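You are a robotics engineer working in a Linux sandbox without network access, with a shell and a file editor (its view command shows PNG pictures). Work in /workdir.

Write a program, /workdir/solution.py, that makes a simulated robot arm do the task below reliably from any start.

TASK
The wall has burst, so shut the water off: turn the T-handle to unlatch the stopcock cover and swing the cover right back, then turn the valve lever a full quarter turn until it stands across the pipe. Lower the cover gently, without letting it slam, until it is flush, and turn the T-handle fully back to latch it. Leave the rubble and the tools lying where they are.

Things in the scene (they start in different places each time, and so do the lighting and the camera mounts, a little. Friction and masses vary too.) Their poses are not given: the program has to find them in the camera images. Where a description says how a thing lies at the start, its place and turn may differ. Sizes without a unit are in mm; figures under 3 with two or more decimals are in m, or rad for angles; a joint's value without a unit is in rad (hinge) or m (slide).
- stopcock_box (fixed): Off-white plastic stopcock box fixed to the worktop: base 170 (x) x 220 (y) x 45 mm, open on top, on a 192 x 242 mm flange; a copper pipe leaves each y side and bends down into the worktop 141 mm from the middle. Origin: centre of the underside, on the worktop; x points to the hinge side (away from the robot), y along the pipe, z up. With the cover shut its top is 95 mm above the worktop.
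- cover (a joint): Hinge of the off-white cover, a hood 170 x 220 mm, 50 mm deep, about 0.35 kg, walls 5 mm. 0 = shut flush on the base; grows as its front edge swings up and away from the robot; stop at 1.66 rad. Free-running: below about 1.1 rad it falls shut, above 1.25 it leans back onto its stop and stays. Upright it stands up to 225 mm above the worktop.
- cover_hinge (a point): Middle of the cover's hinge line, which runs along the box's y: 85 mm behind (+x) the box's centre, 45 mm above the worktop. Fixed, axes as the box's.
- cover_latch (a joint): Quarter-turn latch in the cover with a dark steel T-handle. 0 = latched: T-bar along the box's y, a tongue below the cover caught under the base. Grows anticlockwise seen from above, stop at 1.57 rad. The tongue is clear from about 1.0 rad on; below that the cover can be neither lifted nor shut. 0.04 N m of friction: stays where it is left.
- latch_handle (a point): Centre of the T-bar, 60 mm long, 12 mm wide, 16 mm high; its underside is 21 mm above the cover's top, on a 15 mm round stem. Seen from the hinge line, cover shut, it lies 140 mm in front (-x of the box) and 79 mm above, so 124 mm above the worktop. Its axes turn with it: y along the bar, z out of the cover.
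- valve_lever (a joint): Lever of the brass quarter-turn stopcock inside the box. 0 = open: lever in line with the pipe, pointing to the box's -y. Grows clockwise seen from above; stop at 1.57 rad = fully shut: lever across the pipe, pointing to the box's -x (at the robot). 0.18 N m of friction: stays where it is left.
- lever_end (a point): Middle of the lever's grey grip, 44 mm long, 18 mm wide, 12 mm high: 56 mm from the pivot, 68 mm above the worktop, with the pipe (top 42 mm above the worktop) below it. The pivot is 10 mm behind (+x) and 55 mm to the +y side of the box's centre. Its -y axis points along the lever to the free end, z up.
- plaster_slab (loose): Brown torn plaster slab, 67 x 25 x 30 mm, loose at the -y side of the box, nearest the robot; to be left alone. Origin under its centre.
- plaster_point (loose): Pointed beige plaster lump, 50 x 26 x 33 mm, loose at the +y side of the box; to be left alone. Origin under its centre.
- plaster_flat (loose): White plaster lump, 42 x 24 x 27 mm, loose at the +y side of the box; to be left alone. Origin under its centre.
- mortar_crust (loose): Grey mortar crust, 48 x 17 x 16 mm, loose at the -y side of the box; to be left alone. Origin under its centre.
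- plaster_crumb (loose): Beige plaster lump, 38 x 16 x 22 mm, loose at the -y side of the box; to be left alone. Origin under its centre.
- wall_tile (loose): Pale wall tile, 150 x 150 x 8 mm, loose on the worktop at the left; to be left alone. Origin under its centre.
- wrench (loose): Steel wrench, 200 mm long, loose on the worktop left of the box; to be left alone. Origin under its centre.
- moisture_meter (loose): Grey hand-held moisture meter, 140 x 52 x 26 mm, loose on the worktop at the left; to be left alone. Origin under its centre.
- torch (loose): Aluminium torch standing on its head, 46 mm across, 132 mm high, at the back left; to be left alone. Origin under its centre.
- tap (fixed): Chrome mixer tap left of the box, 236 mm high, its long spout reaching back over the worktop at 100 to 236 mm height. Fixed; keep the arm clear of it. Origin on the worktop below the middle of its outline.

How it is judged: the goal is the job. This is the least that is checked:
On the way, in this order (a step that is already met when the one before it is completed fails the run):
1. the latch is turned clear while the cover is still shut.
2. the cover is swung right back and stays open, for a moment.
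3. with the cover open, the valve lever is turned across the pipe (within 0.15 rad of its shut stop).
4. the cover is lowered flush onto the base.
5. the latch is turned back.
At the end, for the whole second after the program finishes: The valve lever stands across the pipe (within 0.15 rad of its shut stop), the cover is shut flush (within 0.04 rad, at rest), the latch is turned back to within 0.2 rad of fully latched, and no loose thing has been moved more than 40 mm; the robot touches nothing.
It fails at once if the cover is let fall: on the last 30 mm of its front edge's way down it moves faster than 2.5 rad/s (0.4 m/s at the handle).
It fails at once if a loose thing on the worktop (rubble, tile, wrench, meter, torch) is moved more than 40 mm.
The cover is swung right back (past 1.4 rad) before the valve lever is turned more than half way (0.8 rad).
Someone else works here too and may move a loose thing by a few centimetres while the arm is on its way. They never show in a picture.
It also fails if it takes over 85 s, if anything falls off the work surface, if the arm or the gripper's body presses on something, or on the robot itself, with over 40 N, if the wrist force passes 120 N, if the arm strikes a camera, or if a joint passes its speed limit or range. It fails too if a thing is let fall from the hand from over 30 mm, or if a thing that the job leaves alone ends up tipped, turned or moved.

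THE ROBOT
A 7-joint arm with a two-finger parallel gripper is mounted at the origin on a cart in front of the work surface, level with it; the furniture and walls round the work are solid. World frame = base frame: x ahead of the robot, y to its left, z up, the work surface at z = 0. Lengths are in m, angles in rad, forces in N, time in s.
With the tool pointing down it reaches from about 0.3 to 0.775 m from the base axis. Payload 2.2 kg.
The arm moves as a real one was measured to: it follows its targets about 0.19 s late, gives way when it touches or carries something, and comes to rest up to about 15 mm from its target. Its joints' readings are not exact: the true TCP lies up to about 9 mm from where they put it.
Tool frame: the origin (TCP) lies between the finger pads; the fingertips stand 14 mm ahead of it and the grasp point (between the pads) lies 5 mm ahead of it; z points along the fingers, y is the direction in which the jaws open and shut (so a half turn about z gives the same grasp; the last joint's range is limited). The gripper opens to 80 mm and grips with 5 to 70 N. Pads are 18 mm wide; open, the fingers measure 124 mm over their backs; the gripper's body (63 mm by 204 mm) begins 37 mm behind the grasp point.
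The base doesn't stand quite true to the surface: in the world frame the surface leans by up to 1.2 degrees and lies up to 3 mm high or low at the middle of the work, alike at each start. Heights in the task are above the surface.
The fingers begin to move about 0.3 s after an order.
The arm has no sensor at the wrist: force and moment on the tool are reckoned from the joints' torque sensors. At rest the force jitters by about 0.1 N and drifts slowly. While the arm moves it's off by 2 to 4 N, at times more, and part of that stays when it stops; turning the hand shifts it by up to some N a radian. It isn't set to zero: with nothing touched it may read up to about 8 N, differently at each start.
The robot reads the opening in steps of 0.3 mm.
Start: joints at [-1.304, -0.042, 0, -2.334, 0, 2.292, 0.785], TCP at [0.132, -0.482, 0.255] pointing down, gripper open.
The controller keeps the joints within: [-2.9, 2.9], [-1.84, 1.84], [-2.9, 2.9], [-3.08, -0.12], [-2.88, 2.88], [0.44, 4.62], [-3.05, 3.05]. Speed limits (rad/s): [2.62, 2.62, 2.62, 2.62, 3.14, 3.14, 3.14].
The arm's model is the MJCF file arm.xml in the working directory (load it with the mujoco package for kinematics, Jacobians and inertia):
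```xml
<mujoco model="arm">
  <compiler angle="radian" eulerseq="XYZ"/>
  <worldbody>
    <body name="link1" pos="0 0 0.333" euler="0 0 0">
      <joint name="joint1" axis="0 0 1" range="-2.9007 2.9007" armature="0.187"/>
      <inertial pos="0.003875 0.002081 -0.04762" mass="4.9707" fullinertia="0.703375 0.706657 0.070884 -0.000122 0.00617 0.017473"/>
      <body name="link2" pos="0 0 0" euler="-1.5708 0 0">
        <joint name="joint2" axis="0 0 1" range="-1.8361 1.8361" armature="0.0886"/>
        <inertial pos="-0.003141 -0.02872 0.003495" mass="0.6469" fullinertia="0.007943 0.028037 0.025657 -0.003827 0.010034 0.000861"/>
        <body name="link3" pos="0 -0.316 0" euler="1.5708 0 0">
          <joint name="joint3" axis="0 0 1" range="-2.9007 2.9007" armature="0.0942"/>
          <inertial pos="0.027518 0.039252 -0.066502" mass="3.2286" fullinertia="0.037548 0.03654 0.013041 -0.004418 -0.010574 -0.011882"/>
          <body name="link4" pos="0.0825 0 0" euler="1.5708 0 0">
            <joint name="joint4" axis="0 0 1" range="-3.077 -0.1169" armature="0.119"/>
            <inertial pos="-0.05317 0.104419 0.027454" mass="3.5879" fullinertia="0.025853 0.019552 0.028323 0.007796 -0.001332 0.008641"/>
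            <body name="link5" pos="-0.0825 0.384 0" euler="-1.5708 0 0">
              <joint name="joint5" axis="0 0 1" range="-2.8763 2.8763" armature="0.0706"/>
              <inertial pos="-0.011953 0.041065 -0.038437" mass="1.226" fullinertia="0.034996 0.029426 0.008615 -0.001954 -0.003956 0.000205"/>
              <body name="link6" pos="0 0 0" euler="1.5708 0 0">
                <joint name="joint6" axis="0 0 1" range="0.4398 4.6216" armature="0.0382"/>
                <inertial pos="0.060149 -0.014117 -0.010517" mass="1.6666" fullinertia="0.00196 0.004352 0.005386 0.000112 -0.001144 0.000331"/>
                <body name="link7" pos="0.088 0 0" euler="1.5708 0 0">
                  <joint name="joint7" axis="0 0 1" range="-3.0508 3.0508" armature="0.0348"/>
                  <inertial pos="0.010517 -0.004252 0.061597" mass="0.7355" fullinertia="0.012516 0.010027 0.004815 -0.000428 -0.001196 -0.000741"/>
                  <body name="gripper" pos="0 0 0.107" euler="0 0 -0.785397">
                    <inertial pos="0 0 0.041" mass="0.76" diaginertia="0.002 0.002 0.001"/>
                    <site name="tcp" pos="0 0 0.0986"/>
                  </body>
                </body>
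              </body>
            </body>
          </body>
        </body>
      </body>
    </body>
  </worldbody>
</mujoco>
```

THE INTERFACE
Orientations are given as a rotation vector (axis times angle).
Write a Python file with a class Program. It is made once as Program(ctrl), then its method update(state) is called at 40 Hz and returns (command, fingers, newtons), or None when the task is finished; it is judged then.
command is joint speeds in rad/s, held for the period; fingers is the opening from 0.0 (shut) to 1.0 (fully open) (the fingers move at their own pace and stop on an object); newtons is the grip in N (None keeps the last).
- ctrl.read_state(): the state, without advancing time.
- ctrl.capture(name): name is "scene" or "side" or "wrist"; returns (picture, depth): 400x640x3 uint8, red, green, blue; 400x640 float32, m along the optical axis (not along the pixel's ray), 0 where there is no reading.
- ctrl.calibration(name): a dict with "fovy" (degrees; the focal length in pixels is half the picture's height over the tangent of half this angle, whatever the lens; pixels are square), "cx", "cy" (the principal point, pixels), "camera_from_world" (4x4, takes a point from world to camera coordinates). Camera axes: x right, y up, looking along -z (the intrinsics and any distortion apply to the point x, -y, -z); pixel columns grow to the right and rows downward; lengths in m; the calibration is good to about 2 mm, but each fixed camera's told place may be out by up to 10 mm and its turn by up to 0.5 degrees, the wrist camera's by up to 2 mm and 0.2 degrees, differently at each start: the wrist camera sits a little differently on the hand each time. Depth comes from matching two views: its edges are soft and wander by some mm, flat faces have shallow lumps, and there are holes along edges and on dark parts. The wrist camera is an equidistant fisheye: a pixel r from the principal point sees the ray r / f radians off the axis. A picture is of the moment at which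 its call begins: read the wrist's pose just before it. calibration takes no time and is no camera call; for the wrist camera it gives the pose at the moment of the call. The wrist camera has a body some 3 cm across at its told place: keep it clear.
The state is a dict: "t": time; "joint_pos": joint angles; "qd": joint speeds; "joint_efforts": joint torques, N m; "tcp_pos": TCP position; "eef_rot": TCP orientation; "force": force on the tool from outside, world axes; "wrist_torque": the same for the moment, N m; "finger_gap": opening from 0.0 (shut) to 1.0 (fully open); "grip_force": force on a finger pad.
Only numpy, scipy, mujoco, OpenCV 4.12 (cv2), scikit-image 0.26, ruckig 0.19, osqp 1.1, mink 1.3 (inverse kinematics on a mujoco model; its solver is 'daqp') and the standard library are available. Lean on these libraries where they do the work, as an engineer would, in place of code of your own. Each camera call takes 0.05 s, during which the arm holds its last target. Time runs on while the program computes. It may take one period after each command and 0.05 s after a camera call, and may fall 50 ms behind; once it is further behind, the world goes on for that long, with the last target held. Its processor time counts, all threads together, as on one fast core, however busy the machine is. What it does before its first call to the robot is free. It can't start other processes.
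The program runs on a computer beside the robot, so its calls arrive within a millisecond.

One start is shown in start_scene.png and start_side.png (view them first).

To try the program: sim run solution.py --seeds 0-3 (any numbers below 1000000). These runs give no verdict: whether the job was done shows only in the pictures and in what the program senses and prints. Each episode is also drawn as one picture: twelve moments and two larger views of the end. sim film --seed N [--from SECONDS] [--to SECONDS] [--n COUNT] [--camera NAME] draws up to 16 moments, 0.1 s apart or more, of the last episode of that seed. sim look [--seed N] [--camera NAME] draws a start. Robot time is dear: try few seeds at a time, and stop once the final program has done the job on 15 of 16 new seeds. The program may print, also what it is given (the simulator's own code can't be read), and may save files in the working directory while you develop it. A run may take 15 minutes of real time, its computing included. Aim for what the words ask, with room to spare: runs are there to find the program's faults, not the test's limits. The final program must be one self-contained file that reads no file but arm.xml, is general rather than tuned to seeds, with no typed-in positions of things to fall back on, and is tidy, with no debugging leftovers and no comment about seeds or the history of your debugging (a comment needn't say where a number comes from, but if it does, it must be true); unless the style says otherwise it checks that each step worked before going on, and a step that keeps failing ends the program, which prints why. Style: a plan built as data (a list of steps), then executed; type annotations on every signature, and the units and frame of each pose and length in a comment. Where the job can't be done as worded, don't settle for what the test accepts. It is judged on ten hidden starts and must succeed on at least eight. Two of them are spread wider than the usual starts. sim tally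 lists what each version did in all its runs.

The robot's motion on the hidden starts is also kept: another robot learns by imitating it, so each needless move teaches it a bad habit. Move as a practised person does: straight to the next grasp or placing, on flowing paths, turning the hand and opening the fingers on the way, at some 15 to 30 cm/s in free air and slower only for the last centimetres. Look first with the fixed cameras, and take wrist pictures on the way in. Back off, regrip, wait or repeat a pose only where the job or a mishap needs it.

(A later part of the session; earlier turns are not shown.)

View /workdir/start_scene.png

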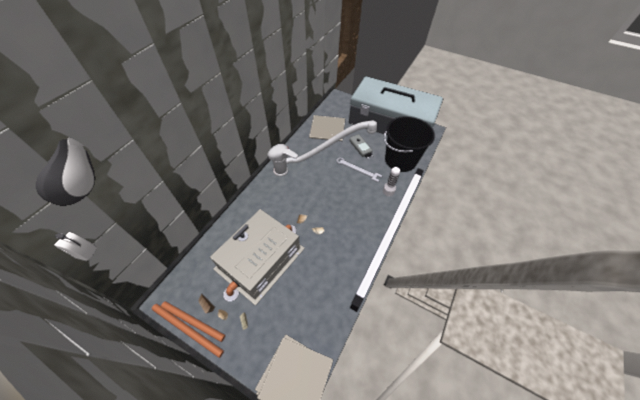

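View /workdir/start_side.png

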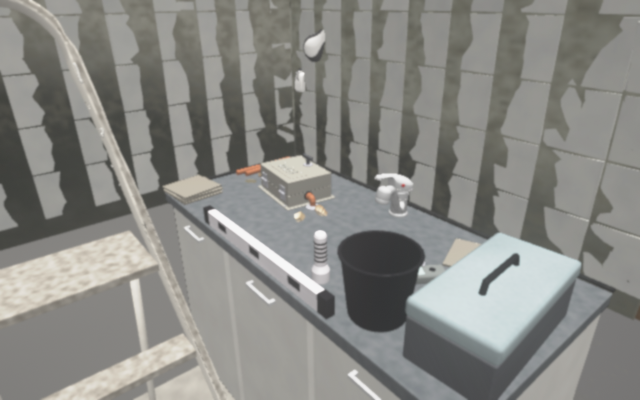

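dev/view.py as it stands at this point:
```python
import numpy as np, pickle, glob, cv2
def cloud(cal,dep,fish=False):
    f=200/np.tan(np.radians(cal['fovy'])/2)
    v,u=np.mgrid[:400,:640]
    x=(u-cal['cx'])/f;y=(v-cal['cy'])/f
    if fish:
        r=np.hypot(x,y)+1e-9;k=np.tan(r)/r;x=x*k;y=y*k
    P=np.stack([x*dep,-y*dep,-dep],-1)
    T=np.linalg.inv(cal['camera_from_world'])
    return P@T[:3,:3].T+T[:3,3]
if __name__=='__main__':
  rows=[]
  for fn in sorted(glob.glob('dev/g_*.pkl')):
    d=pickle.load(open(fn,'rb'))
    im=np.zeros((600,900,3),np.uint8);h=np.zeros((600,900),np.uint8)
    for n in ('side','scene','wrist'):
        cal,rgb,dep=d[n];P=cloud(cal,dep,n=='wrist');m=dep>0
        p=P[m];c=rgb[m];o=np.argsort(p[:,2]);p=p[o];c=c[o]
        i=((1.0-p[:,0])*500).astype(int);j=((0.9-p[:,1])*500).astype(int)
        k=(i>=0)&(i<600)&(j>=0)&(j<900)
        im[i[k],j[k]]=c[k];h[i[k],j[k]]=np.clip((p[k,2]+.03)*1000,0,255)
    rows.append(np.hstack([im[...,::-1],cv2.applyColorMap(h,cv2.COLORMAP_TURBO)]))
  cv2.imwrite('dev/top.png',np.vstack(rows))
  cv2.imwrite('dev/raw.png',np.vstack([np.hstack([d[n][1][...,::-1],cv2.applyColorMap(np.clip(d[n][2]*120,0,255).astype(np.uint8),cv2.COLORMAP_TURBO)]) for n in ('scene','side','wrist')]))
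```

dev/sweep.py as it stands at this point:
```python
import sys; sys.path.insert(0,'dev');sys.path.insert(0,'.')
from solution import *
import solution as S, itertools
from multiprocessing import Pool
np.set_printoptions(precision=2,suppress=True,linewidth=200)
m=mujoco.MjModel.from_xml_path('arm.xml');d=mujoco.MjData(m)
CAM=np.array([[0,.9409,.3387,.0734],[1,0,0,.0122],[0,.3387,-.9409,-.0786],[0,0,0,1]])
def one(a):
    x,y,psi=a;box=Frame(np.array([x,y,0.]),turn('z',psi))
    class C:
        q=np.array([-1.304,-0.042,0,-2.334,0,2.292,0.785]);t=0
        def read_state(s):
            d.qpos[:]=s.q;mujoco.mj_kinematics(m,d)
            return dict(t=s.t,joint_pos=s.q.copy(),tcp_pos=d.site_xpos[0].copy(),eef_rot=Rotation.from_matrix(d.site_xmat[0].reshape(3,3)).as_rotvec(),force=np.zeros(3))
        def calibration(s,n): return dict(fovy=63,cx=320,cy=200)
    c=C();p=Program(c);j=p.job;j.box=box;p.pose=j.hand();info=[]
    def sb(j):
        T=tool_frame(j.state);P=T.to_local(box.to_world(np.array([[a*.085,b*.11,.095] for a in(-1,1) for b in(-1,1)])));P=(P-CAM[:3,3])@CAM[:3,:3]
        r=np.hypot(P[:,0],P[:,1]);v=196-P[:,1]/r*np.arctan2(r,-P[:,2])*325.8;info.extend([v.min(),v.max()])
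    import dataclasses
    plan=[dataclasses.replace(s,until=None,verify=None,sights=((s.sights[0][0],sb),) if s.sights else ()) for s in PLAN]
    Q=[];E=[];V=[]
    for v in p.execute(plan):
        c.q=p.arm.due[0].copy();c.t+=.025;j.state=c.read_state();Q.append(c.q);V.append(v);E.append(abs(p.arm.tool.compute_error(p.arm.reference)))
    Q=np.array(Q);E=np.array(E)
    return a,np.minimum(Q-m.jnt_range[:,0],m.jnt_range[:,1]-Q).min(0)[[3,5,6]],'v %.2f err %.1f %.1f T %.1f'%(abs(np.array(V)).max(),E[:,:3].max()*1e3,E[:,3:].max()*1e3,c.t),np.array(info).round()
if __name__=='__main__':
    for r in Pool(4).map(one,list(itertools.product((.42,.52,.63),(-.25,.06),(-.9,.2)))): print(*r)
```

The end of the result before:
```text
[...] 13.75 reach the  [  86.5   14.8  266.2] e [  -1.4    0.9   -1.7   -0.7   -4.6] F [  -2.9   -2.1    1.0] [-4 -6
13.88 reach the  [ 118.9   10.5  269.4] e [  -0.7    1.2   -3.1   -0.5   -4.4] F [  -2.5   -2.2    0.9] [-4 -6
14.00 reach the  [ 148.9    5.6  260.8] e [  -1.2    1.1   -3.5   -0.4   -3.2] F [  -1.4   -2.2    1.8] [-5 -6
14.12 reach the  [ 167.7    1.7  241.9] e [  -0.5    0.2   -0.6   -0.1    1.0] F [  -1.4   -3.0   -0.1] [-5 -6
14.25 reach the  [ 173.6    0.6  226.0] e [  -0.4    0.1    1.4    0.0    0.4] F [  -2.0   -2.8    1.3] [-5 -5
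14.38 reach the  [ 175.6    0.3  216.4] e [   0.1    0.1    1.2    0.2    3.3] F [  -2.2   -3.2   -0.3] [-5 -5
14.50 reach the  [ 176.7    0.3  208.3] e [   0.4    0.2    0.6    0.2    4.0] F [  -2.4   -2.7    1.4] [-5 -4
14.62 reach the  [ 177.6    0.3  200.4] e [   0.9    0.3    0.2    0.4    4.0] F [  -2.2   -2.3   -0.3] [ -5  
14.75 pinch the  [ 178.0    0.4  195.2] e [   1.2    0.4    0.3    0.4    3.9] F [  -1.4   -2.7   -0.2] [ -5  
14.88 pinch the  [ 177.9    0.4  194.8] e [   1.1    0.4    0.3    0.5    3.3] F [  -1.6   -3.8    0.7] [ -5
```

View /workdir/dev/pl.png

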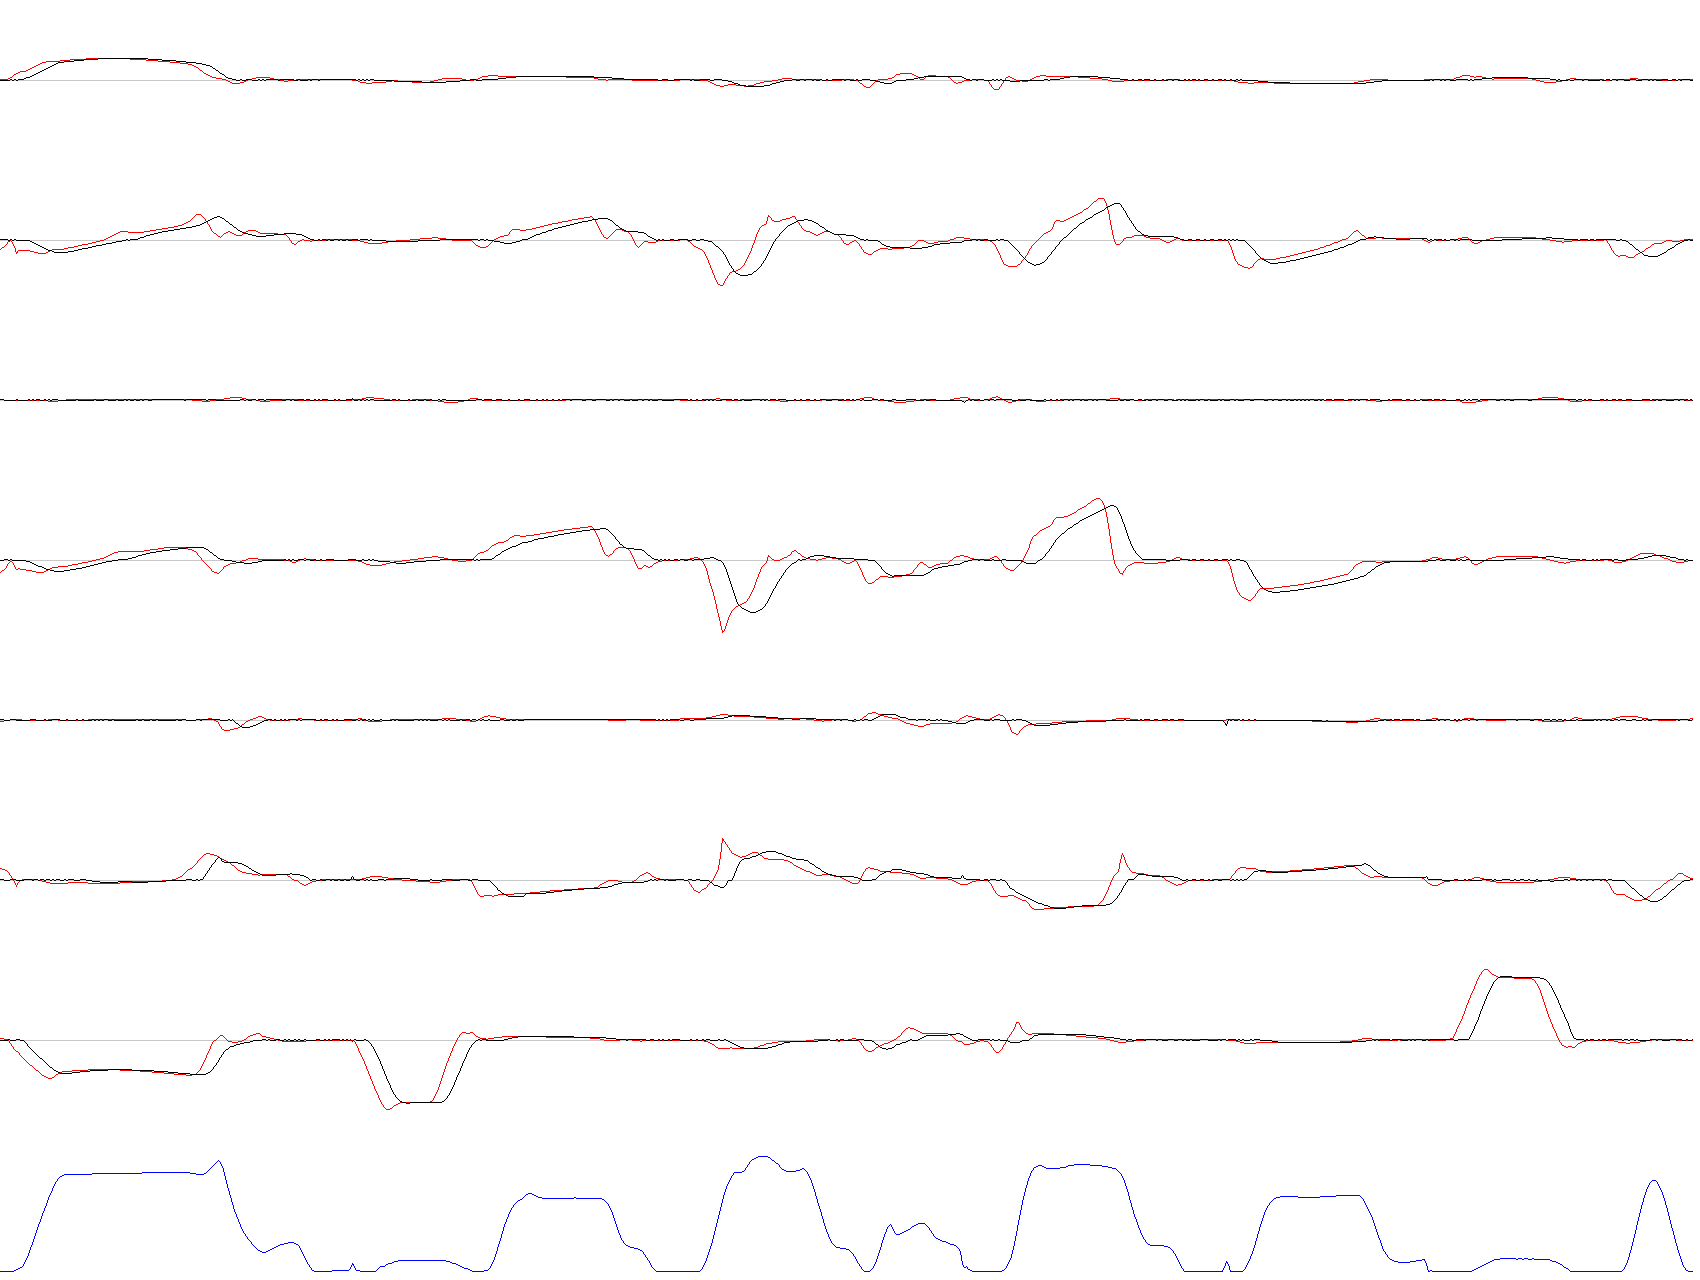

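```bash
cd /workdir; for s in $(seq 100 147); do echo $s $(sim look --seed $s --camera scene | cut -d' ' -f2); done > dev/looks.txt; python - <<'E'
import sys; sys.path.insert(0,'dev')
from view import *
cal=pickle.load(open(sorted(glob.glob('dev/g_*.pkl'))[0],'rb'))['scene'][0];f=200/np.tan(np.radians(cal['fovy'])/2)
i,j=np.mgrid[:170,:230];P=np.dstack([.86-i*.004,.45-j*.004,.095+0*i,1+0*i])@cal['camera_from_world'].T
u=(cal['cx']+f*P[...,0]/-P[...,2]).astype('f');v=(cal['cy']-f*P[...,1]/-P[...,2]).astype('f');ims=[]
for l in open('dev/looks.txt'):
    s,fn=l.split();im=cv2.remap(cv2.imread(fn),u,v,1);cv2.putText(im,s,(2,165),0,.5,(0,255,255));ims.append(im)
cv2.imwrite('dev/top.png',np.vstack([np.hstack(ims[k:k+8]) for k in range(0,48,8)]))
E
sed -e 's/list(itertools.product(.*)))): print/[(x,y,np.arctan2(y,x)+r) for x,y in ((.42,-.1),(.44,-.22),(.52,-.22),(.6,-.22)) for r in (.55,.7,.85)]): print/' -e 's/np.array(info).round()/abs(np.diff(Q,axis=0)).max(0)*40,abs(Q[:,2]).max().round(2)/' dev/sweep.py > dev/sweep2.py; OMP_NUM_THREADS=1 python dev/sweep2.py
```

View /workdir/dev/top.png

```text
(0.42, -0.1, np.float64(0.3162568191310986)) [0.23 1.38 0.07] v 2.20 err 9.1 31.0 T 18.0 [16.33  8.8  16.65  1.22 14.9   7.33 10.21] 1.81
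(0.42, -0.1, np.float64(0.4662568191310985)) [0.26 0.72 0.08] v 2.20 err 5.6 17.3 T 18.1 [ 6.36 13.46  6.72  1.49 12.41 11.18  7.95] 1.8
(0.42, -0.1, np.float64(0.6162568191310985)) [0.28 0.72 0.08] v 2.20 err 12.9 39.9 T 18.1 [ 8.85 13.45  9.39  1.82 10.43 10.87  6.93] 1.8
(0.44, -0.22, np.float64(0.08635239099919395)) [0.42 1.58 0.06] v 2.20 err 24.8 21.0 T 17.8 [16.38  7.05 16.61  1.19 11.27  4.6   8.02] 1.67
(0.44, -0.22, np.float64(0.23635239099919386)) [0.42 1.6  0.09] v 2.20 err 3.0 9.1 T 17.8 [15.28  5.01 15.29  1.04  7.41  3.53  5.35] 1.67
(0.44, -0.22, np.float64(0.3863523909991939)) [0.45 1.66 0.09] v 2.20 err 1.7 5.8 T 17.9 [8.08 3.78 7.71 0.92 4.67 2.7  3.02] 1.68
(0.52, -0.22, np.float64(0.1497593429660259)) [0.62 1.6  0.1 ] v 2.20 err 0.4 2.9 T 17.9 [2.36 0.94 2.22 1.34 0.42 0.8  1.65] 0.4
(0.52, -0.22, np.float64(0.2997593429660258)) [0.63 1.62 0.1 ] v 2.20 err 0.9 3.3 T 18.0 [3.44 0.88 3.28 1.23 1.58 0.74 1.65] 0.99
(0.52, -0.22, np.float64(0.4497593429660258)) [0.64 1.64 0.1 ] v 2.20 err 0.8 2.6 T 18.0 [4.55 0.68 4.35 1.09 2.23 0.68 1.73] 1.24
(0.6, -0.22, np.float64(0.19855520599644833)) [0.68 1.75 0.1 ] v 1.86 err 0.1 0.8 T 18.1 [0.74 0.89 0.64 1.26 0.32 0.58 1.64] 0.2
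(0.6, -0.22, np.float64(0.34855520599644824)) [0.68 1.68 0.1 ] v 2.20 err 0.3 1.6 T 18.1 [2.48 0.85 2.47 1.27 1.65 0.58 1.65] 0.63
(0.6, -0.22, np.float64(0.49855520599644826)) [0.69 1.6  0.1 ] v 2.20 err 0.4 1.9 T 18.2 [3.3  0.74 3.31 1.25 2.31 0.57 1.72] 0.94
```

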